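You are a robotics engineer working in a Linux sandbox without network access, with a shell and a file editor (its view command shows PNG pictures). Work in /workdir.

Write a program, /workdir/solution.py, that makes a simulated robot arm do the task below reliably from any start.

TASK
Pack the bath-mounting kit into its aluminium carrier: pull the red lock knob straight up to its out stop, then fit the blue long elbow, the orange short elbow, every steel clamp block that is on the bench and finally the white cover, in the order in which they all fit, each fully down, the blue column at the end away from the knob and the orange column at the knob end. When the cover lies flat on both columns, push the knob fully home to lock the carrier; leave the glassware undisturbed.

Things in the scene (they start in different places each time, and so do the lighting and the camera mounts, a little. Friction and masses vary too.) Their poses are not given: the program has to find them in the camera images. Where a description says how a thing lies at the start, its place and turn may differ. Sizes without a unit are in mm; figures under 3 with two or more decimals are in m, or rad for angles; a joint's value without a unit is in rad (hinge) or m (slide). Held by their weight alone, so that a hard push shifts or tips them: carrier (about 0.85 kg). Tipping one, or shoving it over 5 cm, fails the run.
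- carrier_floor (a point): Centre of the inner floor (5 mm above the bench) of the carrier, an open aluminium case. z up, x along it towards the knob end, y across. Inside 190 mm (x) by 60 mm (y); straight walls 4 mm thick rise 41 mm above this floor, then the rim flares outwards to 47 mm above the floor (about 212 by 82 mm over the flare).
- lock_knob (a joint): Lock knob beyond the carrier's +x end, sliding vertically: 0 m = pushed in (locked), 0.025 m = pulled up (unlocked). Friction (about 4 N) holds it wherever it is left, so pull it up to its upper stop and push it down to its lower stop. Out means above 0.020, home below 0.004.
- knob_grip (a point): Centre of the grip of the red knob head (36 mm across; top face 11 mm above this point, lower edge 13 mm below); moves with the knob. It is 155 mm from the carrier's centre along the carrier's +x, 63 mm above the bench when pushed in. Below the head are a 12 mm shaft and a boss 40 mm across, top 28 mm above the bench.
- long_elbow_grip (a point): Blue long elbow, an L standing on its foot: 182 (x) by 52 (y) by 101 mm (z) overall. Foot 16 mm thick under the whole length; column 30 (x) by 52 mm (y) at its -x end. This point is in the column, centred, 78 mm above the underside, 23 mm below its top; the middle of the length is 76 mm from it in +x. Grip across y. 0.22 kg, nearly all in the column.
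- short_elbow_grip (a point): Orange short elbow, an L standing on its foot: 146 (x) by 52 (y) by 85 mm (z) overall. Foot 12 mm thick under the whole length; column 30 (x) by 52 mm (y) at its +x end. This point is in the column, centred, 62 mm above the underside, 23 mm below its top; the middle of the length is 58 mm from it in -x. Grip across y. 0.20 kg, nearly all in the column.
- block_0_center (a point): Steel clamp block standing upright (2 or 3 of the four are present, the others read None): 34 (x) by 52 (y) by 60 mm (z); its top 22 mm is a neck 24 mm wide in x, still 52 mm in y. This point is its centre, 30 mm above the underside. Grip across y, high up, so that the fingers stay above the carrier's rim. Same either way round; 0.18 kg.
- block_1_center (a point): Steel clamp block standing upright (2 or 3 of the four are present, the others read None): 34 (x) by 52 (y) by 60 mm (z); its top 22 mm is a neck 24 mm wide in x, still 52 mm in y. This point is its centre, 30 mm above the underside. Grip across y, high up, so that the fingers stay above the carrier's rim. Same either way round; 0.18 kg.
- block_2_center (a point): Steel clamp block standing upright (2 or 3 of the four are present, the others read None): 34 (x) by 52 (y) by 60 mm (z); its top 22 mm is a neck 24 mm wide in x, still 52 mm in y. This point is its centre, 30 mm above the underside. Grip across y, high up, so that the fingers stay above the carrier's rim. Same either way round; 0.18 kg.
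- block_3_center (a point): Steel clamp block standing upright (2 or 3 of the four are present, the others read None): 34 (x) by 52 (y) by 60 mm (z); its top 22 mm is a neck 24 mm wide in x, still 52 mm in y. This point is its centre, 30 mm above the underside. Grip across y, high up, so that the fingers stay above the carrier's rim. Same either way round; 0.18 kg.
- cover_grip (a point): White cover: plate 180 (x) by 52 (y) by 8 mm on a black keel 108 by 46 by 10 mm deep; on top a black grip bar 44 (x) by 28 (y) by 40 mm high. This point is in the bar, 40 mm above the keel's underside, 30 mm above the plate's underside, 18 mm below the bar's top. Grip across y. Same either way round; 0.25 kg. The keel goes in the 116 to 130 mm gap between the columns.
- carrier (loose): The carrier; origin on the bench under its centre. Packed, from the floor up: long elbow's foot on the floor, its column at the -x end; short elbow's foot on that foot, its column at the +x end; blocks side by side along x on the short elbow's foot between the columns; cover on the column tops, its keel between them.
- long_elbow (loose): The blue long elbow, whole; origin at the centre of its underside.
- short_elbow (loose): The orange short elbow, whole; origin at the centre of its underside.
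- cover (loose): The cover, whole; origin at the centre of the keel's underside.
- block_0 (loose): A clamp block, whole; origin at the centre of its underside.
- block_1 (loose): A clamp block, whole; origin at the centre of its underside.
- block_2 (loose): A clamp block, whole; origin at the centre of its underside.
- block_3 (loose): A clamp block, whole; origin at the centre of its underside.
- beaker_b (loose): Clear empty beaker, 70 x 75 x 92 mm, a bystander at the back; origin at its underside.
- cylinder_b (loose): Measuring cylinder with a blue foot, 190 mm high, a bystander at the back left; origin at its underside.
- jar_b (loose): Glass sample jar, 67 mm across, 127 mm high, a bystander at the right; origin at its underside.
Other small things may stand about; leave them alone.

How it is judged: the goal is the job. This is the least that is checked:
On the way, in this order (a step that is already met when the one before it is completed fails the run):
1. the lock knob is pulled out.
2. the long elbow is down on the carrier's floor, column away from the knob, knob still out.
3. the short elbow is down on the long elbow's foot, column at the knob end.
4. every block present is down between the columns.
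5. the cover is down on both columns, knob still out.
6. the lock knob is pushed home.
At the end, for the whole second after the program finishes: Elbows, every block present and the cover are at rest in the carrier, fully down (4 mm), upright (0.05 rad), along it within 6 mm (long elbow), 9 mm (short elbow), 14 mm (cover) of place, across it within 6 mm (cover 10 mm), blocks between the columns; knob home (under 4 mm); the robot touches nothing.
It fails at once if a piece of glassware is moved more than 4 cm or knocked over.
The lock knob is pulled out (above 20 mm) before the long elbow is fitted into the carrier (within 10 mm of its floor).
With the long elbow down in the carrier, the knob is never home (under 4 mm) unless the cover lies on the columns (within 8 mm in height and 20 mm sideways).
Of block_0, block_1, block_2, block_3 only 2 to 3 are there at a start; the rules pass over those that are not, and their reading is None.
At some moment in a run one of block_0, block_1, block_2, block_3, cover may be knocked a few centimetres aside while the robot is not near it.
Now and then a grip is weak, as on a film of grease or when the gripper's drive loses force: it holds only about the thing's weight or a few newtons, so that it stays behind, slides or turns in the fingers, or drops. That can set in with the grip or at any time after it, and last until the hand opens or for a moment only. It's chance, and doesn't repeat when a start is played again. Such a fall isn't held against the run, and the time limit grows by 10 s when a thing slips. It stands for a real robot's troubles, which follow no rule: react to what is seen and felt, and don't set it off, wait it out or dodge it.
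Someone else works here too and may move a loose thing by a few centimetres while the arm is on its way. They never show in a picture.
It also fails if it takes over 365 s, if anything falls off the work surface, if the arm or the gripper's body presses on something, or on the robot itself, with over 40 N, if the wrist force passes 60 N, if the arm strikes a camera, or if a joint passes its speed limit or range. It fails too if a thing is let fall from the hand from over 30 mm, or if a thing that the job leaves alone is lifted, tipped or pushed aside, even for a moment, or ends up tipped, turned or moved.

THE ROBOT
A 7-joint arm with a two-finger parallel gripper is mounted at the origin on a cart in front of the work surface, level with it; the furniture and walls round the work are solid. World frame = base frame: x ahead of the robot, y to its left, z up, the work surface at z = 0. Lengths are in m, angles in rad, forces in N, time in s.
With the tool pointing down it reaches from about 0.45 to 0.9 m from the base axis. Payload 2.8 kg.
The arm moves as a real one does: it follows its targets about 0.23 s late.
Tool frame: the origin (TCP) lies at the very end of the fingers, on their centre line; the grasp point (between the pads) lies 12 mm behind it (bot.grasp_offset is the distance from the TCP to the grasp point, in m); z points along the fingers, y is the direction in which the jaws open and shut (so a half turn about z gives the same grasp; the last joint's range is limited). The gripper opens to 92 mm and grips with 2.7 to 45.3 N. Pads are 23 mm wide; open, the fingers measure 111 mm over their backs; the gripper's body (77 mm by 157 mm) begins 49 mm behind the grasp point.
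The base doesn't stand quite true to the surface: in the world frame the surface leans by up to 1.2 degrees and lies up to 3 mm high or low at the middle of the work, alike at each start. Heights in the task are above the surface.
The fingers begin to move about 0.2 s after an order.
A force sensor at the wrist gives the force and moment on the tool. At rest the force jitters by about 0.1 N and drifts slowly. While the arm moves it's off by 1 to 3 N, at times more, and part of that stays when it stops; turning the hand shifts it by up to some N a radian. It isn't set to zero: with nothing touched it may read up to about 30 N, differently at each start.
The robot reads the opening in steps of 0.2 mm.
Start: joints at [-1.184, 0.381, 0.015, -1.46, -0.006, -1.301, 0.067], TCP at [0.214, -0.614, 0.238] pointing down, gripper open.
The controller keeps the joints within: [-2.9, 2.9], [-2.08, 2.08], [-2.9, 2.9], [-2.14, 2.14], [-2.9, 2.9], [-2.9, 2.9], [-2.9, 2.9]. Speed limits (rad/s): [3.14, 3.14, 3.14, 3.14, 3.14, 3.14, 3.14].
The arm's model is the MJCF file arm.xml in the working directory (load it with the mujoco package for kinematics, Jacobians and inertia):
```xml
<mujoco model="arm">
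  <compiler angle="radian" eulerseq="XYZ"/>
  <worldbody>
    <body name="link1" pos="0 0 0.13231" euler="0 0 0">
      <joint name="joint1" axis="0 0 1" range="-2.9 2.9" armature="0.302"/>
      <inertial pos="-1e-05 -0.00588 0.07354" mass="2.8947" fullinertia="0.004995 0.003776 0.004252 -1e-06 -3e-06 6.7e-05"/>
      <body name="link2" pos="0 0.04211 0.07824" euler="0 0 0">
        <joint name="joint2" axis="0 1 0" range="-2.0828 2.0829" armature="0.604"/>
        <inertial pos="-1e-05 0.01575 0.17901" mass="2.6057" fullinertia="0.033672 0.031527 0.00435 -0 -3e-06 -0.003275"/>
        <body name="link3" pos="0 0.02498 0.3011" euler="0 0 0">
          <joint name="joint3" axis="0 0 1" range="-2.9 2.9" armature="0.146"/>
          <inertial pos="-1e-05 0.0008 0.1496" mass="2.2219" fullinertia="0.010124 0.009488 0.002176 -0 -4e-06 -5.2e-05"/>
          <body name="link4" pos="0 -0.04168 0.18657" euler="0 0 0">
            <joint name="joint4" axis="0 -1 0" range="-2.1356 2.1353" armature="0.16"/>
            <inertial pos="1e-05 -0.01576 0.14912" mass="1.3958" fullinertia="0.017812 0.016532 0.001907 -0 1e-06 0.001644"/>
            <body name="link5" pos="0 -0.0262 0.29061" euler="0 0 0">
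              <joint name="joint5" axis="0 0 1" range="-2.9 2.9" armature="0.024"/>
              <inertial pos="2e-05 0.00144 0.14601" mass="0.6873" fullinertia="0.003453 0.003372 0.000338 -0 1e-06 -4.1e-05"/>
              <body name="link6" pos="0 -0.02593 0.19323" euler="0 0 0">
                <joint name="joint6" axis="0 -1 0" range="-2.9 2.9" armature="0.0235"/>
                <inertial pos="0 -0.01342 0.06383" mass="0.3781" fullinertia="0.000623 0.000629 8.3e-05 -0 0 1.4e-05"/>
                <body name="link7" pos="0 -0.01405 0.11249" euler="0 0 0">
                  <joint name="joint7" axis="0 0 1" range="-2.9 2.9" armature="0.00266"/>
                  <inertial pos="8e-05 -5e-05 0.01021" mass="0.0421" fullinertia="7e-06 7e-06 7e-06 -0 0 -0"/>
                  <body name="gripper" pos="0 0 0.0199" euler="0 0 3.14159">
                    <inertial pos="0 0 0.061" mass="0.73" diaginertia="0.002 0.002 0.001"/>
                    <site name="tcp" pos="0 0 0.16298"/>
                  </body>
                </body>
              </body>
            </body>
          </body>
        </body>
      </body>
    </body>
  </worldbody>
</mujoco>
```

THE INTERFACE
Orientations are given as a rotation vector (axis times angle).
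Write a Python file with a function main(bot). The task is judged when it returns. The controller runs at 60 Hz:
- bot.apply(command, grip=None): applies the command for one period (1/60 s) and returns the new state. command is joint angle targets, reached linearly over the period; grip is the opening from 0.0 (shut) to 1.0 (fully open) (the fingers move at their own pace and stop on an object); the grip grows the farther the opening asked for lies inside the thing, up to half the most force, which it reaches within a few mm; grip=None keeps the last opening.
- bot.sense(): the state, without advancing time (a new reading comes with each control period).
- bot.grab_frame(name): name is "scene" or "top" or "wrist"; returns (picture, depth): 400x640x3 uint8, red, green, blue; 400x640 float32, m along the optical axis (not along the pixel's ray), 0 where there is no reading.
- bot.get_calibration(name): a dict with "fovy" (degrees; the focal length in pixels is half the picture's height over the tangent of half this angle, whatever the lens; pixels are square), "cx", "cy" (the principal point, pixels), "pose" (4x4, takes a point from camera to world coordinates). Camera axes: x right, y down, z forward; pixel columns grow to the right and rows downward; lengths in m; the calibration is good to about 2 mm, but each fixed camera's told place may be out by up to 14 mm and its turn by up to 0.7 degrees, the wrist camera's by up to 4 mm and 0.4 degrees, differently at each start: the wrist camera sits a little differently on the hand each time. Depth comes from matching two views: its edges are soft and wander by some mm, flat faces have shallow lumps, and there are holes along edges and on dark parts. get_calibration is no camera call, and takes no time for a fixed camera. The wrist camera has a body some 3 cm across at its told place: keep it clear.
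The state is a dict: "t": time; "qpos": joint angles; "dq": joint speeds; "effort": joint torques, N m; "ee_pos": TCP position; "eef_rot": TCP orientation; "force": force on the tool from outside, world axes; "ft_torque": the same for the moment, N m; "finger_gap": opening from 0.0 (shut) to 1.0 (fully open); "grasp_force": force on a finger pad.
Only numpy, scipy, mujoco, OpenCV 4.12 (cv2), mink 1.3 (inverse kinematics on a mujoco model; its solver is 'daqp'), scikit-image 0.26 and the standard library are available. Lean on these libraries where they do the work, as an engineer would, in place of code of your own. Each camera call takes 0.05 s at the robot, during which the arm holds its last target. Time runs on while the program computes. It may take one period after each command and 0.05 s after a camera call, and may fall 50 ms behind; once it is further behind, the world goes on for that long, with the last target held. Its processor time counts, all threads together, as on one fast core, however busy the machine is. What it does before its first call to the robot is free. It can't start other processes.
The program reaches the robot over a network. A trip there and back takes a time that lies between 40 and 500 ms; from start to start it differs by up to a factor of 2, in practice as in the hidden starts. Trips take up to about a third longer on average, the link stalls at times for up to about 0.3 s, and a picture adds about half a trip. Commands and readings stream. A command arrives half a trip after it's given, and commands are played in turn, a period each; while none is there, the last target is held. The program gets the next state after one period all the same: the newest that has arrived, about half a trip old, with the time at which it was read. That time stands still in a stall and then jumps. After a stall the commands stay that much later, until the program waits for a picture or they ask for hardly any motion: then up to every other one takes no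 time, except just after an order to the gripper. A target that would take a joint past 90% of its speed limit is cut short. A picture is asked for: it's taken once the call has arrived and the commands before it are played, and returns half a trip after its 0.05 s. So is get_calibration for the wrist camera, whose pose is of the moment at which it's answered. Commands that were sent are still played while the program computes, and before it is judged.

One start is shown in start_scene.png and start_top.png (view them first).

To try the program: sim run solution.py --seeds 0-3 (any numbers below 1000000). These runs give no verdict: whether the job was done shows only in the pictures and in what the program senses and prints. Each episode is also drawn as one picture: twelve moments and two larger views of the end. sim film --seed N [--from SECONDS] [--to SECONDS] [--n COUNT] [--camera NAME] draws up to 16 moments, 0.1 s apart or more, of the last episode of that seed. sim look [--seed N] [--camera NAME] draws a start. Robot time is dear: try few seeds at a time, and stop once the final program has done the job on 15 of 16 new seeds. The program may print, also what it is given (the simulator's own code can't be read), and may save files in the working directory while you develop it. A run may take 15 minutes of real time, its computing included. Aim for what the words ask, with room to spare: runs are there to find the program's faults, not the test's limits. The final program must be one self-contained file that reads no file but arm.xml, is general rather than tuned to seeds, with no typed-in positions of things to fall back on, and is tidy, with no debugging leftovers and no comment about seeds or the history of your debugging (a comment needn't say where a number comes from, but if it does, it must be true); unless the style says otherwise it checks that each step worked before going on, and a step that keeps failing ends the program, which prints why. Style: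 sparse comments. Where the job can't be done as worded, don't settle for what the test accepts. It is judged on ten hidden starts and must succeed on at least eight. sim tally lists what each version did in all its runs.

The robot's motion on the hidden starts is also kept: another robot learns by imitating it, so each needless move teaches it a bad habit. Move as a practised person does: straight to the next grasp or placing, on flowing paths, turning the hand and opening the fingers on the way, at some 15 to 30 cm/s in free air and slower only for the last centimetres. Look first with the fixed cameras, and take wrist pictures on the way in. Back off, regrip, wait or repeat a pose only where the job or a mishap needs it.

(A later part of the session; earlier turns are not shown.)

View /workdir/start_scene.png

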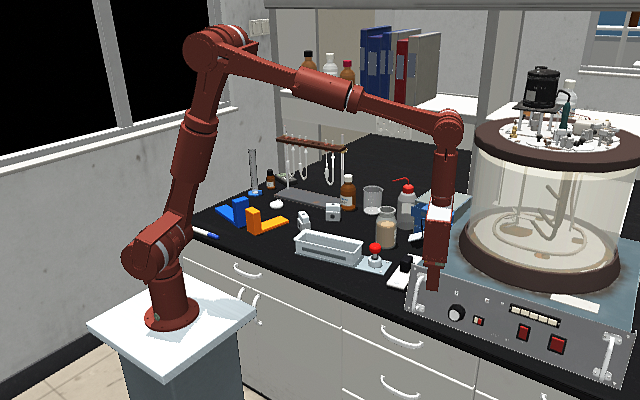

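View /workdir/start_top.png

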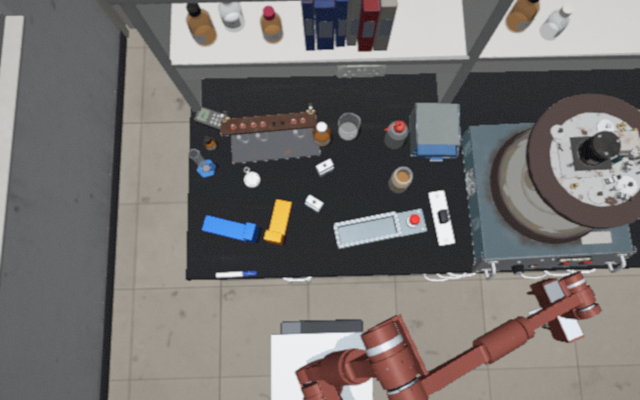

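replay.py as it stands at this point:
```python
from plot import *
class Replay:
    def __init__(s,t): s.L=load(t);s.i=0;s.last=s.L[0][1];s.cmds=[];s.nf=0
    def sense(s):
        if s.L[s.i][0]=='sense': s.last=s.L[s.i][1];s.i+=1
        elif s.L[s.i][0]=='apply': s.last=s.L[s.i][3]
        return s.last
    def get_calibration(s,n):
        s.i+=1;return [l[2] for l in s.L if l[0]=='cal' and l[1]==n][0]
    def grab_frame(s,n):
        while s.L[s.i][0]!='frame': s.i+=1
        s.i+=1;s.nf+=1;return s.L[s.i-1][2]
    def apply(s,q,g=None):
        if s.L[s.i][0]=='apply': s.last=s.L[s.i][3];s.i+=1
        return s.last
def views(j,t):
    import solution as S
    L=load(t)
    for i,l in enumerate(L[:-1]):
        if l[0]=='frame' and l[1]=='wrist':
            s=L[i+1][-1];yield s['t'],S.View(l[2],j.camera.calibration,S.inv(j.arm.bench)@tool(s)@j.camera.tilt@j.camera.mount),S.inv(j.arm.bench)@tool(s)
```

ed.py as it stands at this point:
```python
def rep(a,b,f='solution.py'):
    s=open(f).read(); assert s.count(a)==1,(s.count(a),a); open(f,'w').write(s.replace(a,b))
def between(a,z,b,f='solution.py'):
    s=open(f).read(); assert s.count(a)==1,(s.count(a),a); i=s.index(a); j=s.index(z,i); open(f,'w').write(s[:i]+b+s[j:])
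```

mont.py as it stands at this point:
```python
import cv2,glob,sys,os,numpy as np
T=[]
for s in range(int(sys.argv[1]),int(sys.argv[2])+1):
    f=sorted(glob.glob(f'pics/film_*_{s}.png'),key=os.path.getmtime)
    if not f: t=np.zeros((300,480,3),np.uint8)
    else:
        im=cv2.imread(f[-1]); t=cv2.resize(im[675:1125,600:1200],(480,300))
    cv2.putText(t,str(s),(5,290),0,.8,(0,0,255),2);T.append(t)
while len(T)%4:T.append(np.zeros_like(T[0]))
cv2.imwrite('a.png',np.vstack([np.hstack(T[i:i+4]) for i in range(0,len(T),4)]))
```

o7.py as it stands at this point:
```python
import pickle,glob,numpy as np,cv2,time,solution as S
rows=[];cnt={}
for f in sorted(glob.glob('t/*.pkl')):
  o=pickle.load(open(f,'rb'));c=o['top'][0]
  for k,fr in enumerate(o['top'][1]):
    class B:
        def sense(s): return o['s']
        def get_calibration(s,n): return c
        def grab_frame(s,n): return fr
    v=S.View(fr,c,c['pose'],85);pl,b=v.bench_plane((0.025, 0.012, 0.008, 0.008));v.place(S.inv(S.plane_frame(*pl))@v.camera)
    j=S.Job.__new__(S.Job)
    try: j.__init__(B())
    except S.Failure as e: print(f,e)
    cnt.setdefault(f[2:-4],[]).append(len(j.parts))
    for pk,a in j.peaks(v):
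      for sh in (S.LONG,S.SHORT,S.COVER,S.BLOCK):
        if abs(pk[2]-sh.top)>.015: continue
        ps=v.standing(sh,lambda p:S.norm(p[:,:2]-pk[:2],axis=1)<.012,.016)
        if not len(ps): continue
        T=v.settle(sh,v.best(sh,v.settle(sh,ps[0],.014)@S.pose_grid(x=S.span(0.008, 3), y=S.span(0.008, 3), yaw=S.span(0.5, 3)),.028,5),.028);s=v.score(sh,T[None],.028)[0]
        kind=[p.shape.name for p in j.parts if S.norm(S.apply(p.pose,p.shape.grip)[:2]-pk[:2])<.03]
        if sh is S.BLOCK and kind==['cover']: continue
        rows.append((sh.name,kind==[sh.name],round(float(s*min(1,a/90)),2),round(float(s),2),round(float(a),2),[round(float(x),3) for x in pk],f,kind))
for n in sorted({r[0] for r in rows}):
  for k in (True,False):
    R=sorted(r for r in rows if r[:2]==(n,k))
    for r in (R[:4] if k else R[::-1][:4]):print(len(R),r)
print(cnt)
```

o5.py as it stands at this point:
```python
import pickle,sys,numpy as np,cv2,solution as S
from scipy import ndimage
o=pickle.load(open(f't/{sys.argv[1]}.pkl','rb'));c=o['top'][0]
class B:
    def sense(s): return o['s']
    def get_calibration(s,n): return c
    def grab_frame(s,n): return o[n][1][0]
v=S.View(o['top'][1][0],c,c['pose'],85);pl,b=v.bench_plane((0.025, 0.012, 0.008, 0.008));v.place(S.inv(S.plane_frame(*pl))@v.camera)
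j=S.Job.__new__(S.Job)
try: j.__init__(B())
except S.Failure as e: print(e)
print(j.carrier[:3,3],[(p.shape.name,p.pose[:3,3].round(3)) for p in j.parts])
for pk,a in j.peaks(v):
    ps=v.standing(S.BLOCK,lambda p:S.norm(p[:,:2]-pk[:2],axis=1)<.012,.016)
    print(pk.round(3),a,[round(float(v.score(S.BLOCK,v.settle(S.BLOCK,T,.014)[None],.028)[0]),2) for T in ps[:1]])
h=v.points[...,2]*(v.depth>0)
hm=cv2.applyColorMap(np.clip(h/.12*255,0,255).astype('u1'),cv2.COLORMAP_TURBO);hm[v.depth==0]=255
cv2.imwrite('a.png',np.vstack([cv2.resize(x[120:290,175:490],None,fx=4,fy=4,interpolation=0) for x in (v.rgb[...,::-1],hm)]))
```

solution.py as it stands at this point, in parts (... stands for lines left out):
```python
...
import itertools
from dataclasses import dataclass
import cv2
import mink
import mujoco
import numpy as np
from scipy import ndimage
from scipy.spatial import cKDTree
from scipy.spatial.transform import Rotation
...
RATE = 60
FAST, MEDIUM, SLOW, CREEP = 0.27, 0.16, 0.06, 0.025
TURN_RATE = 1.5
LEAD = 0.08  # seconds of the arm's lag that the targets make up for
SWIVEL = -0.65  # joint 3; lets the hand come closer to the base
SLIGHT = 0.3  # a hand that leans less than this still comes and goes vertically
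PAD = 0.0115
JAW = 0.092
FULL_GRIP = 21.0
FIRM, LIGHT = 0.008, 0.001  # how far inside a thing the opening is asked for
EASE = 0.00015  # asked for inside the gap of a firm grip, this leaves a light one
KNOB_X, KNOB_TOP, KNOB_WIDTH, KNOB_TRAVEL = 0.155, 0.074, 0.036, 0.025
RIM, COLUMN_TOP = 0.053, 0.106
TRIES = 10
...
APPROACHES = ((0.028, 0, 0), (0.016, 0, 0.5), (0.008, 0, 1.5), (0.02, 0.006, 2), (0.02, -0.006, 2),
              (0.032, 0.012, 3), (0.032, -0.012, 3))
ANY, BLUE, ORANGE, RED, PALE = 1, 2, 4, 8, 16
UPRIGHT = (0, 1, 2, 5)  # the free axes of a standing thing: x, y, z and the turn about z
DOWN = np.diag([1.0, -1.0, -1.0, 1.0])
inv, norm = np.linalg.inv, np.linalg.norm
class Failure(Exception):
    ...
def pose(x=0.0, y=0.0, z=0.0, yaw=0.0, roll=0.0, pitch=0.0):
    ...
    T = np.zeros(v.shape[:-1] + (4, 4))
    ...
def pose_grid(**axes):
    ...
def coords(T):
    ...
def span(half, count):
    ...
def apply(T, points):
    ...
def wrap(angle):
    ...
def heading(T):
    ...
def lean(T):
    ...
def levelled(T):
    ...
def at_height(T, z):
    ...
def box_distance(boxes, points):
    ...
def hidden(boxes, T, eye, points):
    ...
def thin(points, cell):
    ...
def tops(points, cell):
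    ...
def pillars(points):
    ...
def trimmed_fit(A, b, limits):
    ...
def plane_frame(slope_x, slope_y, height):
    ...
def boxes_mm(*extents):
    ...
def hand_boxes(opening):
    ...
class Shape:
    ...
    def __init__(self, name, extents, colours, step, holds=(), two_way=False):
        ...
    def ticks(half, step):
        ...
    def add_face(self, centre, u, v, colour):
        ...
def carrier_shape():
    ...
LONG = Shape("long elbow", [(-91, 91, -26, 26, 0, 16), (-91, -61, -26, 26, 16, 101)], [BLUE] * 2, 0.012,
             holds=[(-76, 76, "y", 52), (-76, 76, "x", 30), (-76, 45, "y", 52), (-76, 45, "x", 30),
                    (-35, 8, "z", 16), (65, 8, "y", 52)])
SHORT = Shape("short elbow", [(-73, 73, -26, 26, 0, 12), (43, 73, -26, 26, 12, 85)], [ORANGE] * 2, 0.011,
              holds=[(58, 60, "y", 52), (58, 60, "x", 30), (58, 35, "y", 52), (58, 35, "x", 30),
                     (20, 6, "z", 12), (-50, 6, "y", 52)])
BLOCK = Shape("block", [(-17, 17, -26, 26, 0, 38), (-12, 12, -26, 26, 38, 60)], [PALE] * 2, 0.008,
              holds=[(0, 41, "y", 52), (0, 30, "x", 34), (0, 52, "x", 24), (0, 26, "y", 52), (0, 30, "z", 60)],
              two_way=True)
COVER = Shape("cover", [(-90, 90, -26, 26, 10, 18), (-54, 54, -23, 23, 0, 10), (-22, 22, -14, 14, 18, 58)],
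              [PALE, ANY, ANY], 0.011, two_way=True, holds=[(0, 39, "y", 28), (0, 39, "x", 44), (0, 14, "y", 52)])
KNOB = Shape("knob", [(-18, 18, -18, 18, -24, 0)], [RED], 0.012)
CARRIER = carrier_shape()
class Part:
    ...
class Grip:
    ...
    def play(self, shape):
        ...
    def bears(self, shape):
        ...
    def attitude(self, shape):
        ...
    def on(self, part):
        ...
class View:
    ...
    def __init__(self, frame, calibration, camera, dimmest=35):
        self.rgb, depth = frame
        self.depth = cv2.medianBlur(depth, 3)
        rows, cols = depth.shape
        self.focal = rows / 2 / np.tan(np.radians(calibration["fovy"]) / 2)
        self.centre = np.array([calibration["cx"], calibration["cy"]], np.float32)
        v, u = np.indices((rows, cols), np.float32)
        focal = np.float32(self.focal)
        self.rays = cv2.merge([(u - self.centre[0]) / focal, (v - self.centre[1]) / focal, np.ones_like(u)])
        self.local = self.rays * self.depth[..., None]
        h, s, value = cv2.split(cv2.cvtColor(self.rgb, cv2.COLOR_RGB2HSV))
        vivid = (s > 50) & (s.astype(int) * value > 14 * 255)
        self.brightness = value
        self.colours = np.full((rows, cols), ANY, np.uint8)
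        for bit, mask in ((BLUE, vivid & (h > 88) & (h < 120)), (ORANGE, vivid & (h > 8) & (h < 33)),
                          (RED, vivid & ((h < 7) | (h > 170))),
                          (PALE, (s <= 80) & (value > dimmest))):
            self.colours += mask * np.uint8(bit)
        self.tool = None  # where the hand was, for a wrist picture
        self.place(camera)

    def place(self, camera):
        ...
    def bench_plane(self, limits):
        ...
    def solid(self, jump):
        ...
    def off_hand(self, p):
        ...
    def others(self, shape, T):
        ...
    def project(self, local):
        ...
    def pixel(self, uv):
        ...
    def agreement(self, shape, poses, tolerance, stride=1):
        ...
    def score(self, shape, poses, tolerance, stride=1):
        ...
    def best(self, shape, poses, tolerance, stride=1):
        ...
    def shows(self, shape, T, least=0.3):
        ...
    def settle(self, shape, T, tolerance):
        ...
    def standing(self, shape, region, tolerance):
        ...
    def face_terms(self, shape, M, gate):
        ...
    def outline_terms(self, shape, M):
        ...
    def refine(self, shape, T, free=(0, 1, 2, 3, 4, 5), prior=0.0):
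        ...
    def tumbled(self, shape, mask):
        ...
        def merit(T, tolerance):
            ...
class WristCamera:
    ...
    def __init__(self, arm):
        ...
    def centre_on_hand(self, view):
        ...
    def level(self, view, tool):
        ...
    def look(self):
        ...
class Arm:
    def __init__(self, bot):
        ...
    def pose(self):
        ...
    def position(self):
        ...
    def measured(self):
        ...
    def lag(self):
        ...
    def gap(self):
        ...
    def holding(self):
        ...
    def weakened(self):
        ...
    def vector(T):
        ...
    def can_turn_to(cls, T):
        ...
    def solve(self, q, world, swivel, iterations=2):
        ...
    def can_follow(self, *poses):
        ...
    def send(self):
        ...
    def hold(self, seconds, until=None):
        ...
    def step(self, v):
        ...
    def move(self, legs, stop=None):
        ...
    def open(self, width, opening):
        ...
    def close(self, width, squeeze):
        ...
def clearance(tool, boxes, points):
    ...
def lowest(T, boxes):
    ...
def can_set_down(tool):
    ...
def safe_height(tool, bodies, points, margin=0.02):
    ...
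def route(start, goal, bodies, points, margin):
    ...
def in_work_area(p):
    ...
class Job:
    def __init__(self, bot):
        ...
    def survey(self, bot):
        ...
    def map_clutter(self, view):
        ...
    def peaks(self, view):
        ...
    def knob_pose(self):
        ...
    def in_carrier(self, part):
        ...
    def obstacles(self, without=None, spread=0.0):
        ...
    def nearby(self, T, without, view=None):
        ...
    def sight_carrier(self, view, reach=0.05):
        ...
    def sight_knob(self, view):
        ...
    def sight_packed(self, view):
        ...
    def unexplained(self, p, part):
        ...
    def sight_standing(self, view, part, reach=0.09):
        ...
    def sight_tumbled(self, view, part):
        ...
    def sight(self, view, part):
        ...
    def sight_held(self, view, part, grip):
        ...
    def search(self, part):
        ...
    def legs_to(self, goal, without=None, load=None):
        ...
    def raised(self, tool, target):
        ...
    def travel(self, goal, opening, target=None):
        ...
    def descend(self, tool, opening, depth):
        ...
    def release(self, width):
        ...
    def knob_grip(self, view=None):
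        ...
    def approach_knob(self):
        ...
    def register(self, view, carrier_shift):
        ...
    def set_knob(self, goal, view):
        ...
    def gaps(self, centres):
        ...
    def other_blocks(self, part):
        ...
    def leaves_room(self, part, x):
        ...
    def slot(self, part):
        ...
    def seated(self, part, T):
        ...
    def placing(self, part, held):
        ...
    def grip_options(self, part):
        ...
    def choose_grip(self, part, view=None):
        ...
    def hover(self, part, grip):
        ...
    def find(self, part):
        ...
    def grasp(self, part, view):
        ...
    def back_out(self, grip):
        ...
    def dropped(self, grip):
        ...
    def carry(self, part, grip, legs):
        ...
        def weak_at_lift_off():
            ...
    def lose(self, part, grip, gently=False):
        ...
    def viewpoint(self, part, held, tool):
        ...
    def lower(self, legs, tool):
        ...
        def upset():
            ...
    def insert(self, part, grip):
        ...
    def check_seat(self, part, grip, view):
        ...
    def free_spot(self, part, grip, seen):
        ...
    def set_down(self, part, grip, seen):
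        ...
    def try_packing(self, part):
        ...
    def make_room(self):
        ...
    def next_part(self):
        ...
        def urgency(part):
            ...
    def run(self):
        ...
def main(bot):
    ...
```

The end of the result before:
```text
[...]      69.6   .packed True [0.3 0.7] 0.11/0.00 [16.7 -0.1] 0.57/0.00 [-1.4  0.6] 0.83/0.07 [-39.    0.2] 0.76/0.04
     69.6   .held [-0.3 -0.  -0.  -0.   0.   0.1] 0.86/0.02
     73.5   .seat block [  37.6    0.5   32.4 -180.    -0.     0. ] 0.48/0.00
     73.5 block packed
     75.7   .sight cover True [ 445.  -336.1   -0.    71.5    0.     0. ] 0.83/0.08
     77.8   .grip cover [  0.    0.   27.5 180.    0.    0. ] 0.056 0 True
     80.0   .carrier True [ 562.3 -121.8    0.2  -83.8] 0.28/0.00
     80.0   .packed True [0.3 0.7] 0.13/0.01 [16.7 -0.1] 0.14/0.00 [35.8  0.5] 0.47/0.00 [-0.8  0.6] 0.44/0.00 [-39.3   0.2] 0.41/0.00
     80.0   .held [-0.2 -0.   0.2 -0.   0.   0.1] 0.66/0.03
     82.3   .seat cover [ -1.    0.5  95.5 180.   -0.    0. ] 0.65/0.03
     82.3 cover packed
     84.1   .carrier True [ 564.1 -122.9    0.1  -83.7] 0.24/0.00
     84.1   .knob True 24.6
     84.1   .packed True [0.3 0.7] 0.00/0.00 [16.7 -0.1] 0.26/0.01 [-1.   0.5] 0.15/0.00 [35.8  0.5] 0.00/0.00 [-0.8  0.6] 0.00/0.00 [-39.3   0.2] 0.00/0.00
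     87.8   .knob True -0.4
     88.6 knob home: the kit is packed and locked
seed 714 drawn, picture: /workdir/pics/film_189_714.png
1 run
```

```bash
cd /workdir && cat fr.py; cat > o8.py <<'E'
import solution as S,numpy as np,cv2
from replay import *
np.set_printoptions(precision=3,suppress=True,linewidth=170)
out=[]
def draw(v,sh,T):
    im=v.rgb[...,::-1].copy();M=S.inv(v.camera)@T
    p=S.apply(M,sh.samples[:,:3]);n=sh.samples[:,3:6]@M[:3,:3].T
    f=np.clip(-(p*n).sum(1)/p[:,2],0,1);uv=v.project(p);i,ins=v.pixel(uv);d=v.depth.ravel()[i];b=(d-p[:,2])*np.maximum(f,.4)
    col=v.colours.ravel()[i]&sh.samples[:,6].astype('u1')>0
    bad=[]
    for k in np.flatnonzero((f>0)&ins&(d>0)):
        c=(128,128,128) if b[k]<-.003 else (0,0,255) if b[k]>.003 else (0,255,0) if col[k] else (255,0,255)
        if c==(255,0,255):bad.append(i[k])
        cv2.circle(im,tuple(uv[k].astype(int).tolist()),2,c,-1)
    if bad: print('hsv',np.percentile(cv2.cvtColor(v.rgb,cv2.COLOR_RGB2HSV).reshape(-1,3)[bad],[10,50,90],axis=0))
    out.append(np.hstack([v.rgb[...,::-1],im]));print(v.agreement(sh,T[None],.003))
class Stop(Exception):pass
oh=S.Job.sight_held
def h(j,v,p,g):
    r=oh(j,v,p,g)
    if r is None: draw(v,p.shape,v.tool@S.inv(g.tool));raise Stop
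    return r
S.Job.sight_held=h
op=S.Job.sight_packed
def pk(j,v):
    old={id(p):p.seat for p in j.parts};r=op(j,v)
    for p in j.parts:
        if old[id(p)] is not None and S.norm((j.carrier@old[id(p)]-p.pose)[:3,3])>.01: draw(v,p.shape,j.carrier@old[id(p)]);raise Stop
    return r
S.Job.sight_packed=pk
for t in('714','705'):
    try:S.main(Replay(t))
    except Stop:pass
cv2.imwrite('a.png',np.vstack(out))
E
python3 o8.py
```

View /workdir/a.png

```text
from plot import *
ims=[]
for a in sys.argv[1:]:
    tag,ts=a.split('@');L=load(tag);F=[];t=0
    for l in L:
        if l[0]=='apply':t=l[3]['t']
        if l[0]=='frame':F.append((t,l[2][0]))
    for x in ts.split(','):
        t,f=min(F,key=lambda f:abs(f[0]-float(x)));f=f[...,::-1].copy();cv2.putText(f,'%s %.1f'%(tag,t),(4,390),0,.7,(0,255,255),2);ims.append(f)
ims+=[ims[0]*0]*(-len(ims)%3)
cv2.imwrite('a.png',np.vstack([np.hstack(ims[i:i+3]) for i in range(0,len(ims),3)]))
knob out
long elbow packed
hsv [[  6.  127.6 166.4]
 [  7.5 152.  169. ]
 [  8.  163.3 174. ]]
(array([0.427], dtype=float32), array([0.109], dtype=float32))
knob out
long elbow packed
short elbow packed
block packed
block packed
(array([0.063], dtype=float32), array([0.255], dtype=float32))
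```

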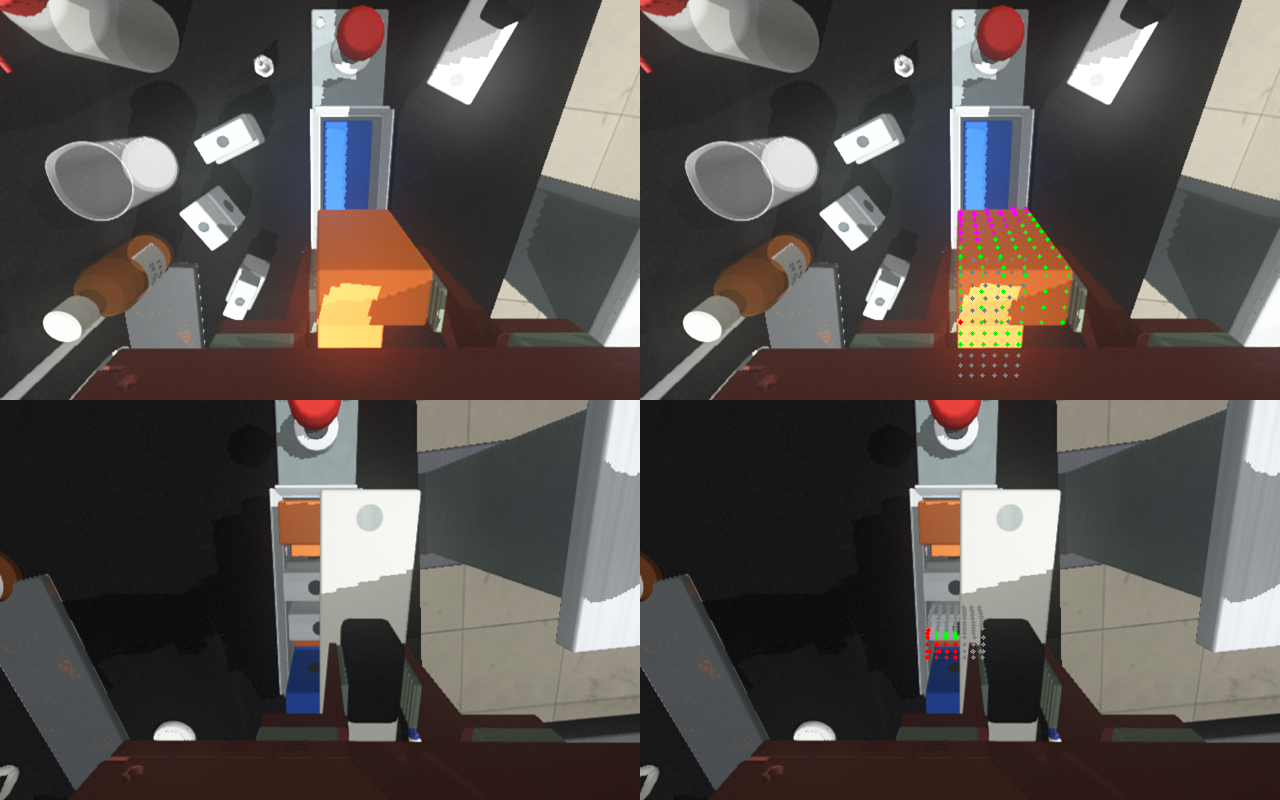

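```bash
cd /workdir && grep -h -o "upsets.*" d/log_705.txt d/f_704.txt && python3 - <<'E'
from ed import *
rep('''        for bit, mask in ((BLUE, vivid & (h > 88) & (h < 120)), (ORANGE, vivid & (h > 8) & (h < 33)),
''','''        for bit, mask in ((BLUE, vivid & (h > 88) & (h < 120)),
                          (ORANGE, vivid & (h > np.where(value > 110, 4, 8)) & (h < 33)),
''')
E
awk 'length>120' solution.py; python3 o8.py 2>&1 | head -4; seq 900 915 | xargs -P4 -I{} sh -c 'sim run solution.py --seeds {} > d/f_{}.txt 2>&1'; for s in $(seq 900 915); do grep -v 'packed$\|printed\|^1 run\|drawn\|knob out' d/f_$s.txt | sed 's/peaks (.*limit)://'; echo "    blocks: $(grep -c 'block packed' d/f_$s.txt)"; done; python3 mont.py 900 915
```

View /workdir/a.png

```text
upsets: ['long_elbow was moved 32 mm at 8.5 s', 'block_0 knocked at 54.5 s']
upsets: ['long_elbow was moved 15 mm at 9.4 s', 'block_2 knocked at 26.9 s']
knob out
long elbow packed
the short elbow isn't down in its place
the short elbow slipped out of the hand
seed 900: ran (78.86 s, 0.56 s of it while the program computed)
   {'wrist_N': 13.68, 'joint_speed': 0.59}
    knob home: the kit is packed and locked
    blocks: 3
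seed 901: ran (77.6 s, 2.23 s of it while the program computed)
   {'wrist_N': 14.82, 'joint_speed': 0.51}; upsets: ['cover knocked at 37.5 s']
    the grip on the block feels weak; gripping it again
    the block isn't where it was
    the block isn't where it was
    stopped: the block can't be found
    blocks: 2
seed 902: ran (75.89 s, 0.54 s of it while the program computed)
   {'wrist_N': 12.69, 'joint_speed': 0.5}; upsets: ['long_elbow was moved 22 mm at 9.2 s']
    knob home: the kit is packed and locked
    blocks: 3
seed 903: ran (83.04 s, 0.57 s of it while the program computed)
   {'wrist_N': 12.02, 'joint_speed': 0.6}; upsets: ['cover knocked at 42.0 s']
    knob home: the kit is packed and locked
    blocks: 3
seed 904: ran (65.08 s, 0.49 s of it while the program computed)
   {'wrist_N': 11.91, 'joint_speed': 0.55}; upsets: ['long_elbow was moved 30 mm at 9.1 s']
    knob home: the kit is packed and locked
    blocks: 2
seed 905: ran (75.65 s, 0.57 s of it while the program computed)
   {'wrist_N': 17.55, 'joint_speed': 0.59}; upsets: ['long_elbow was moved 29 mm at 8.4 s', 'cover knocked at 55.7 s']
    knob home: the kit is packed and locked
    blocks: 3
seed 906: ran (83.71 s, 0.51 s of it while the program computed)
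   {'wrist_N': 29.94, 'joint_speed': 0.6}; upsets: ['long_elbow was moved 26 mm at 2.0 s', 'block_0 knocked at 51.5 s']
    the grip on the block feels weak; gripping it again
    the grip on the block feels weak; gripping it again
    the block slipped out of the hand
    knob home: the kit is packed and locked
    blocks: 3
seed 907: ran (63.42 s, 0.46 s of it while the program computed)
   {'wrist_N': 10.38, 'joint_speed': 0.65}; upsets: ['long_elbow was moved 28 mm at 8.4 s']
    knob home: the kit is packed and locked
    blocks: 2
seed 908: ran (64.84 s, 0.54 s of it while the program computed)
   {'wrist_N': 15.47, 'joint_speed': 0.66}; upsets: ['block_2 knocked at 9.6 s']
    knob home: the kit is packed and locked
    blocks: 2
seed 909: ran (74.26 s, 0.56 s of it while the program computed)
   {'wrist_N': 13.76, 'joint_speed': 0.56}; upsets: ['long_elbow was moved 15 mm at 12.0 s', 'block_0 knocked at 46.0 s']
    knob home: the kit is packed and locked
    blocks: 2
seed 910: ran (77.15 s, 0.33 s of it while the program computed)
   {'wrist_N': 10.43, 'joint_speed': 0.54}; upsets: ['long_elbow was moved 20 mm at 8.5 s', 'block_0 knocked at 16.2 s']
    knob home: the kit is packed and locked
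    blocks: 3
seed 911: ran (91.04 s, 0.86 s of it while the program computed)
   {'wrist_N': 18.95, 'joint_speed': 0.56}; upsets: ['long_elbow was moved 19 mm at 2.2 s', 'block_1 knocked at 48.6 s']
    setting the block down for a fresh grip
    a packed block is in the way of the next
    knob home: the kit is packed and locked
    blocks: 4
seed 912: ran (82.66 s, 0.57 s of it while the program computed)
   {'wrist_N': 17.87, 'joint_speed': 0.57}; upsets: ['long_elbow was moved 35 mm at 9.0 s', 'block_0 knocked at 52.3 s']
    knob home: the kit is packed and locked
    blocks: 3
seed 913: ran (70.2 s, 0.25 s of it while the program computed)
   {'wrist_N': 13.98, 'joint_speed': 0.6}; upsets: ['long_elbow was moved 17 mm at 8.1 s', 'cover knocked at 30.2 s']
    knob home: the kit is packed and locked
    blocks: 2
seed 914: ran (66.68 s, 0.4 s of it while the program computed)
   {'wrist_N': 16.96, 'joint_speed': 0.49}; upsets: ['long_elbow was moved 20 mm at 9.1 s', 'cover knocked at 43.6 s']
    the grip on the block feels weak; gripping it again
    knob home: the kit is packed and locked
    blocks: 2
seed 915: ran (82.2 s, 0.38 s of it while the program computed)
   {'wrist_N': 14.9, 'joint_speed': 0.65}; upsets: ['block_2 knocked at 22.4 s']
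    knob home: the kit is packed and locked
    blocks: 3
```

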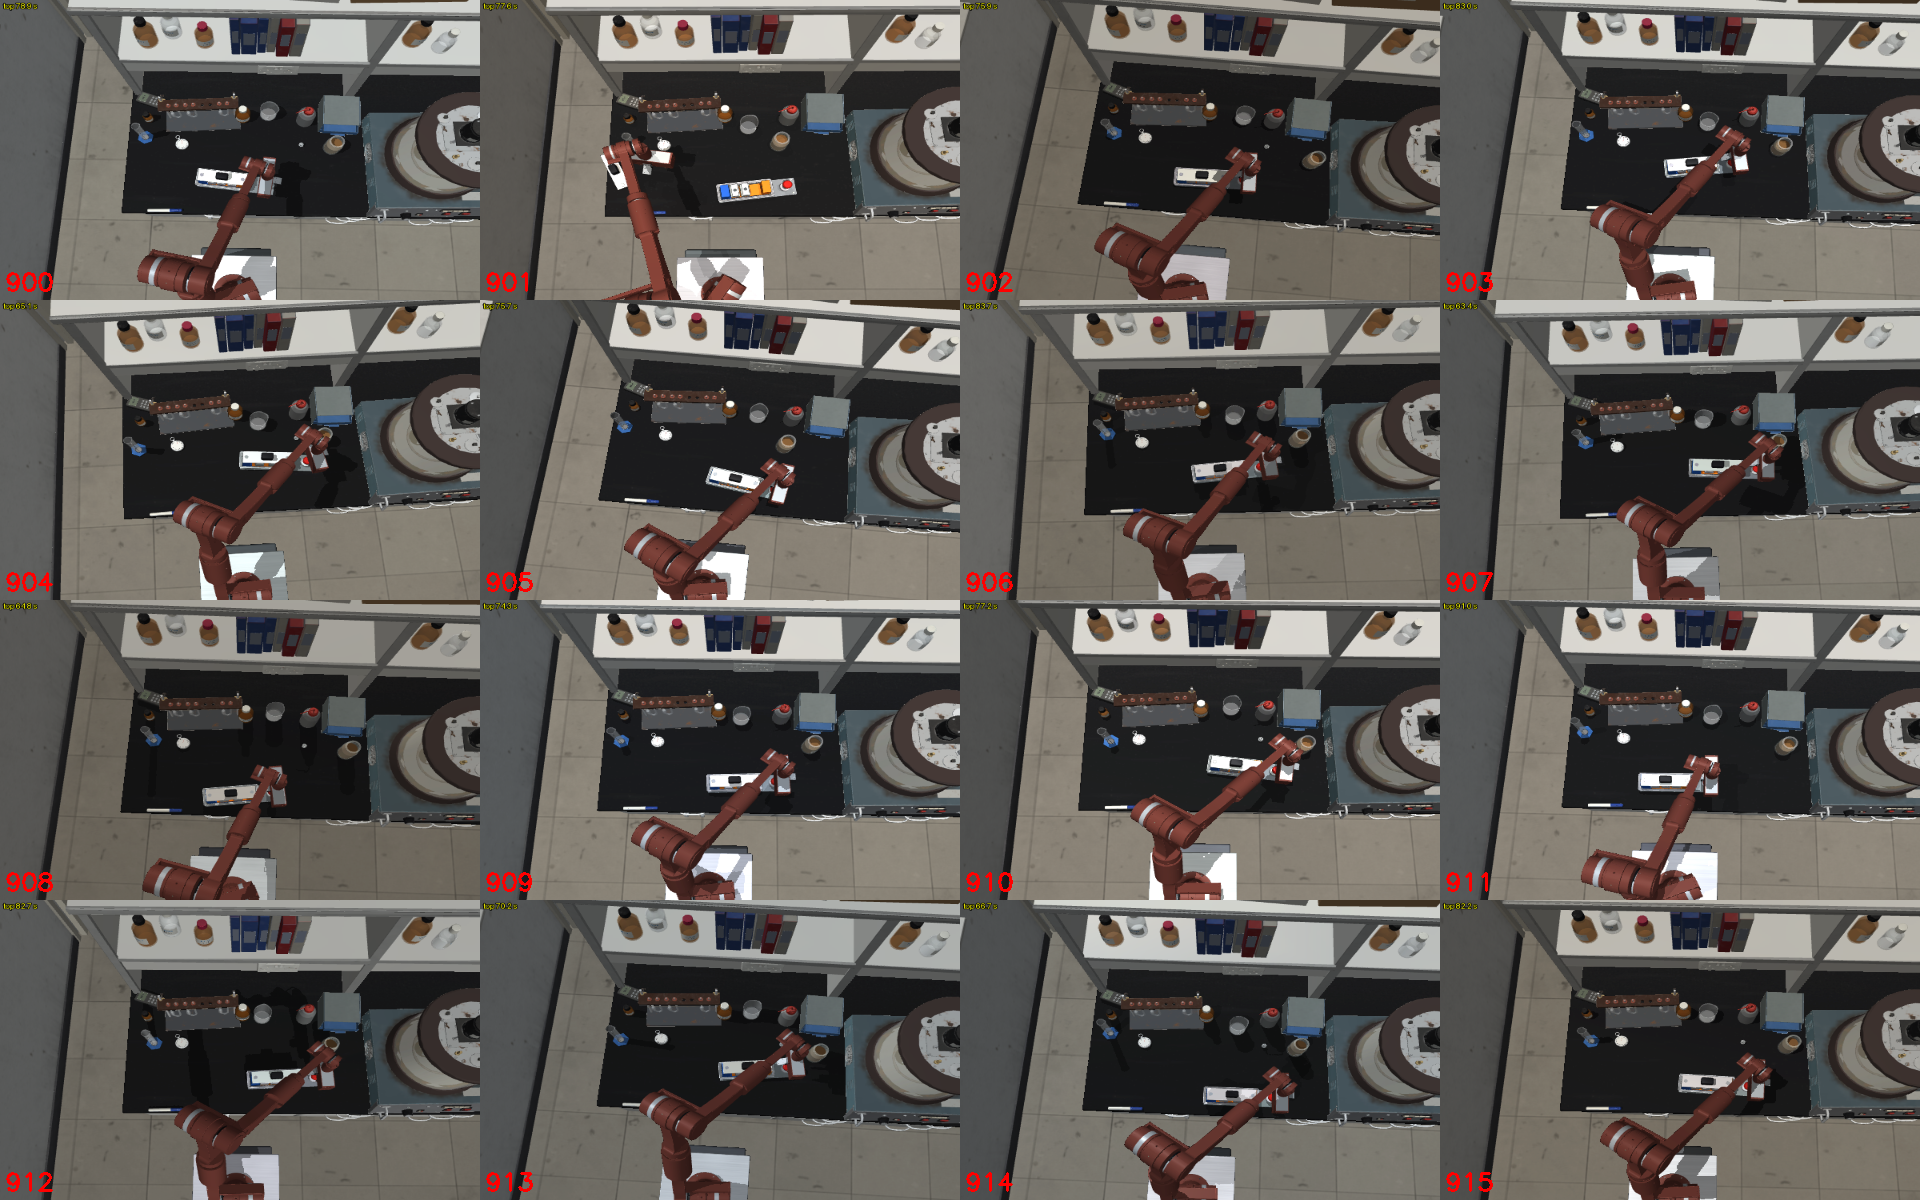

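```bash
cd /workdir && cp solution.py d/v3.py; sed s/SEED/901/ top.py > top_901.py; sim run top_901.py --seeds 901 | head -1; rm top_901.py top_705.py; python3 o7.py | head -8; python3 o5.py 901
```

View /workdir/a.png

```text
seed 901: ran (1.6 s)
246 ('block', True, 0.61, 0.61, 128.0, [0.684, -0.127, 0.055], 't/184.pkl', ['block'])
246 ('block', True, 0.62, 0.62, 112.0, [0.673, 0.095, 0.058], 't/131.pkl', ['block'])
246 ('block', True, 0.62, 0.86, 65.0, [0.76, -0.123, 0.074], 't/901.pkl', ['block'])
246 ('block', True, 0.63, 0.63, 115.0, [0.475, -0.331, 0.054], 't/160.pkl', ['block'])
21 ('block', False, 0.43, 0.43, 114.0, [0.743, -0.117, 0.061], 't/188.pkl', [])
21 ('block', False, 0.41, 0.41, 107.0, [0.737, -0.087, 0.062], 't/170.pkl', [])
21 ('block', False, 0.37, 0.37, 99.0, [0.739, -0.159, 0.059], 't/145.pkl', [])
21 ('block', False, 0.33, 0.35, 84.0, [0.734, -0.128, 0.058], 't/135.pkl', [])
[ 0.41939229 -0.09639872  0.        ] [('long elbow', array([0.465, 0.249, 0.   ])), ('short elbow', array([ 0.552, -0.344,  0.   ])), ('cover', array([0.485, 0.37 , 0.   ])), ('block', array([0.651, 0.009, 0.   ])), ('block', array([0.515, 0.056, 0.   ])), ('block', array([ 0.754, -0.132,  0.   ]))]
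[ 0.76  -0.123  0.074] 65 [0.72]
[ 0.641 -0.233  0.109] 380 []
[0.638 0.328 0.162] 137 [-0.15]
[ 0.517 -0.386  0.085] 146 []
[0.4   0.213 0.102] 188 []
[ 0.745 -0.129  0.058] 68 [0.71]
[ 0.701 -0.104  0.059] 91 [0.15]
[0.649 0.009 0.054] 140 [0.91]
[0.511 0.057 0.056] 108 [0.61]
[0.485 0.37  0.054] 114 [0.41]
```

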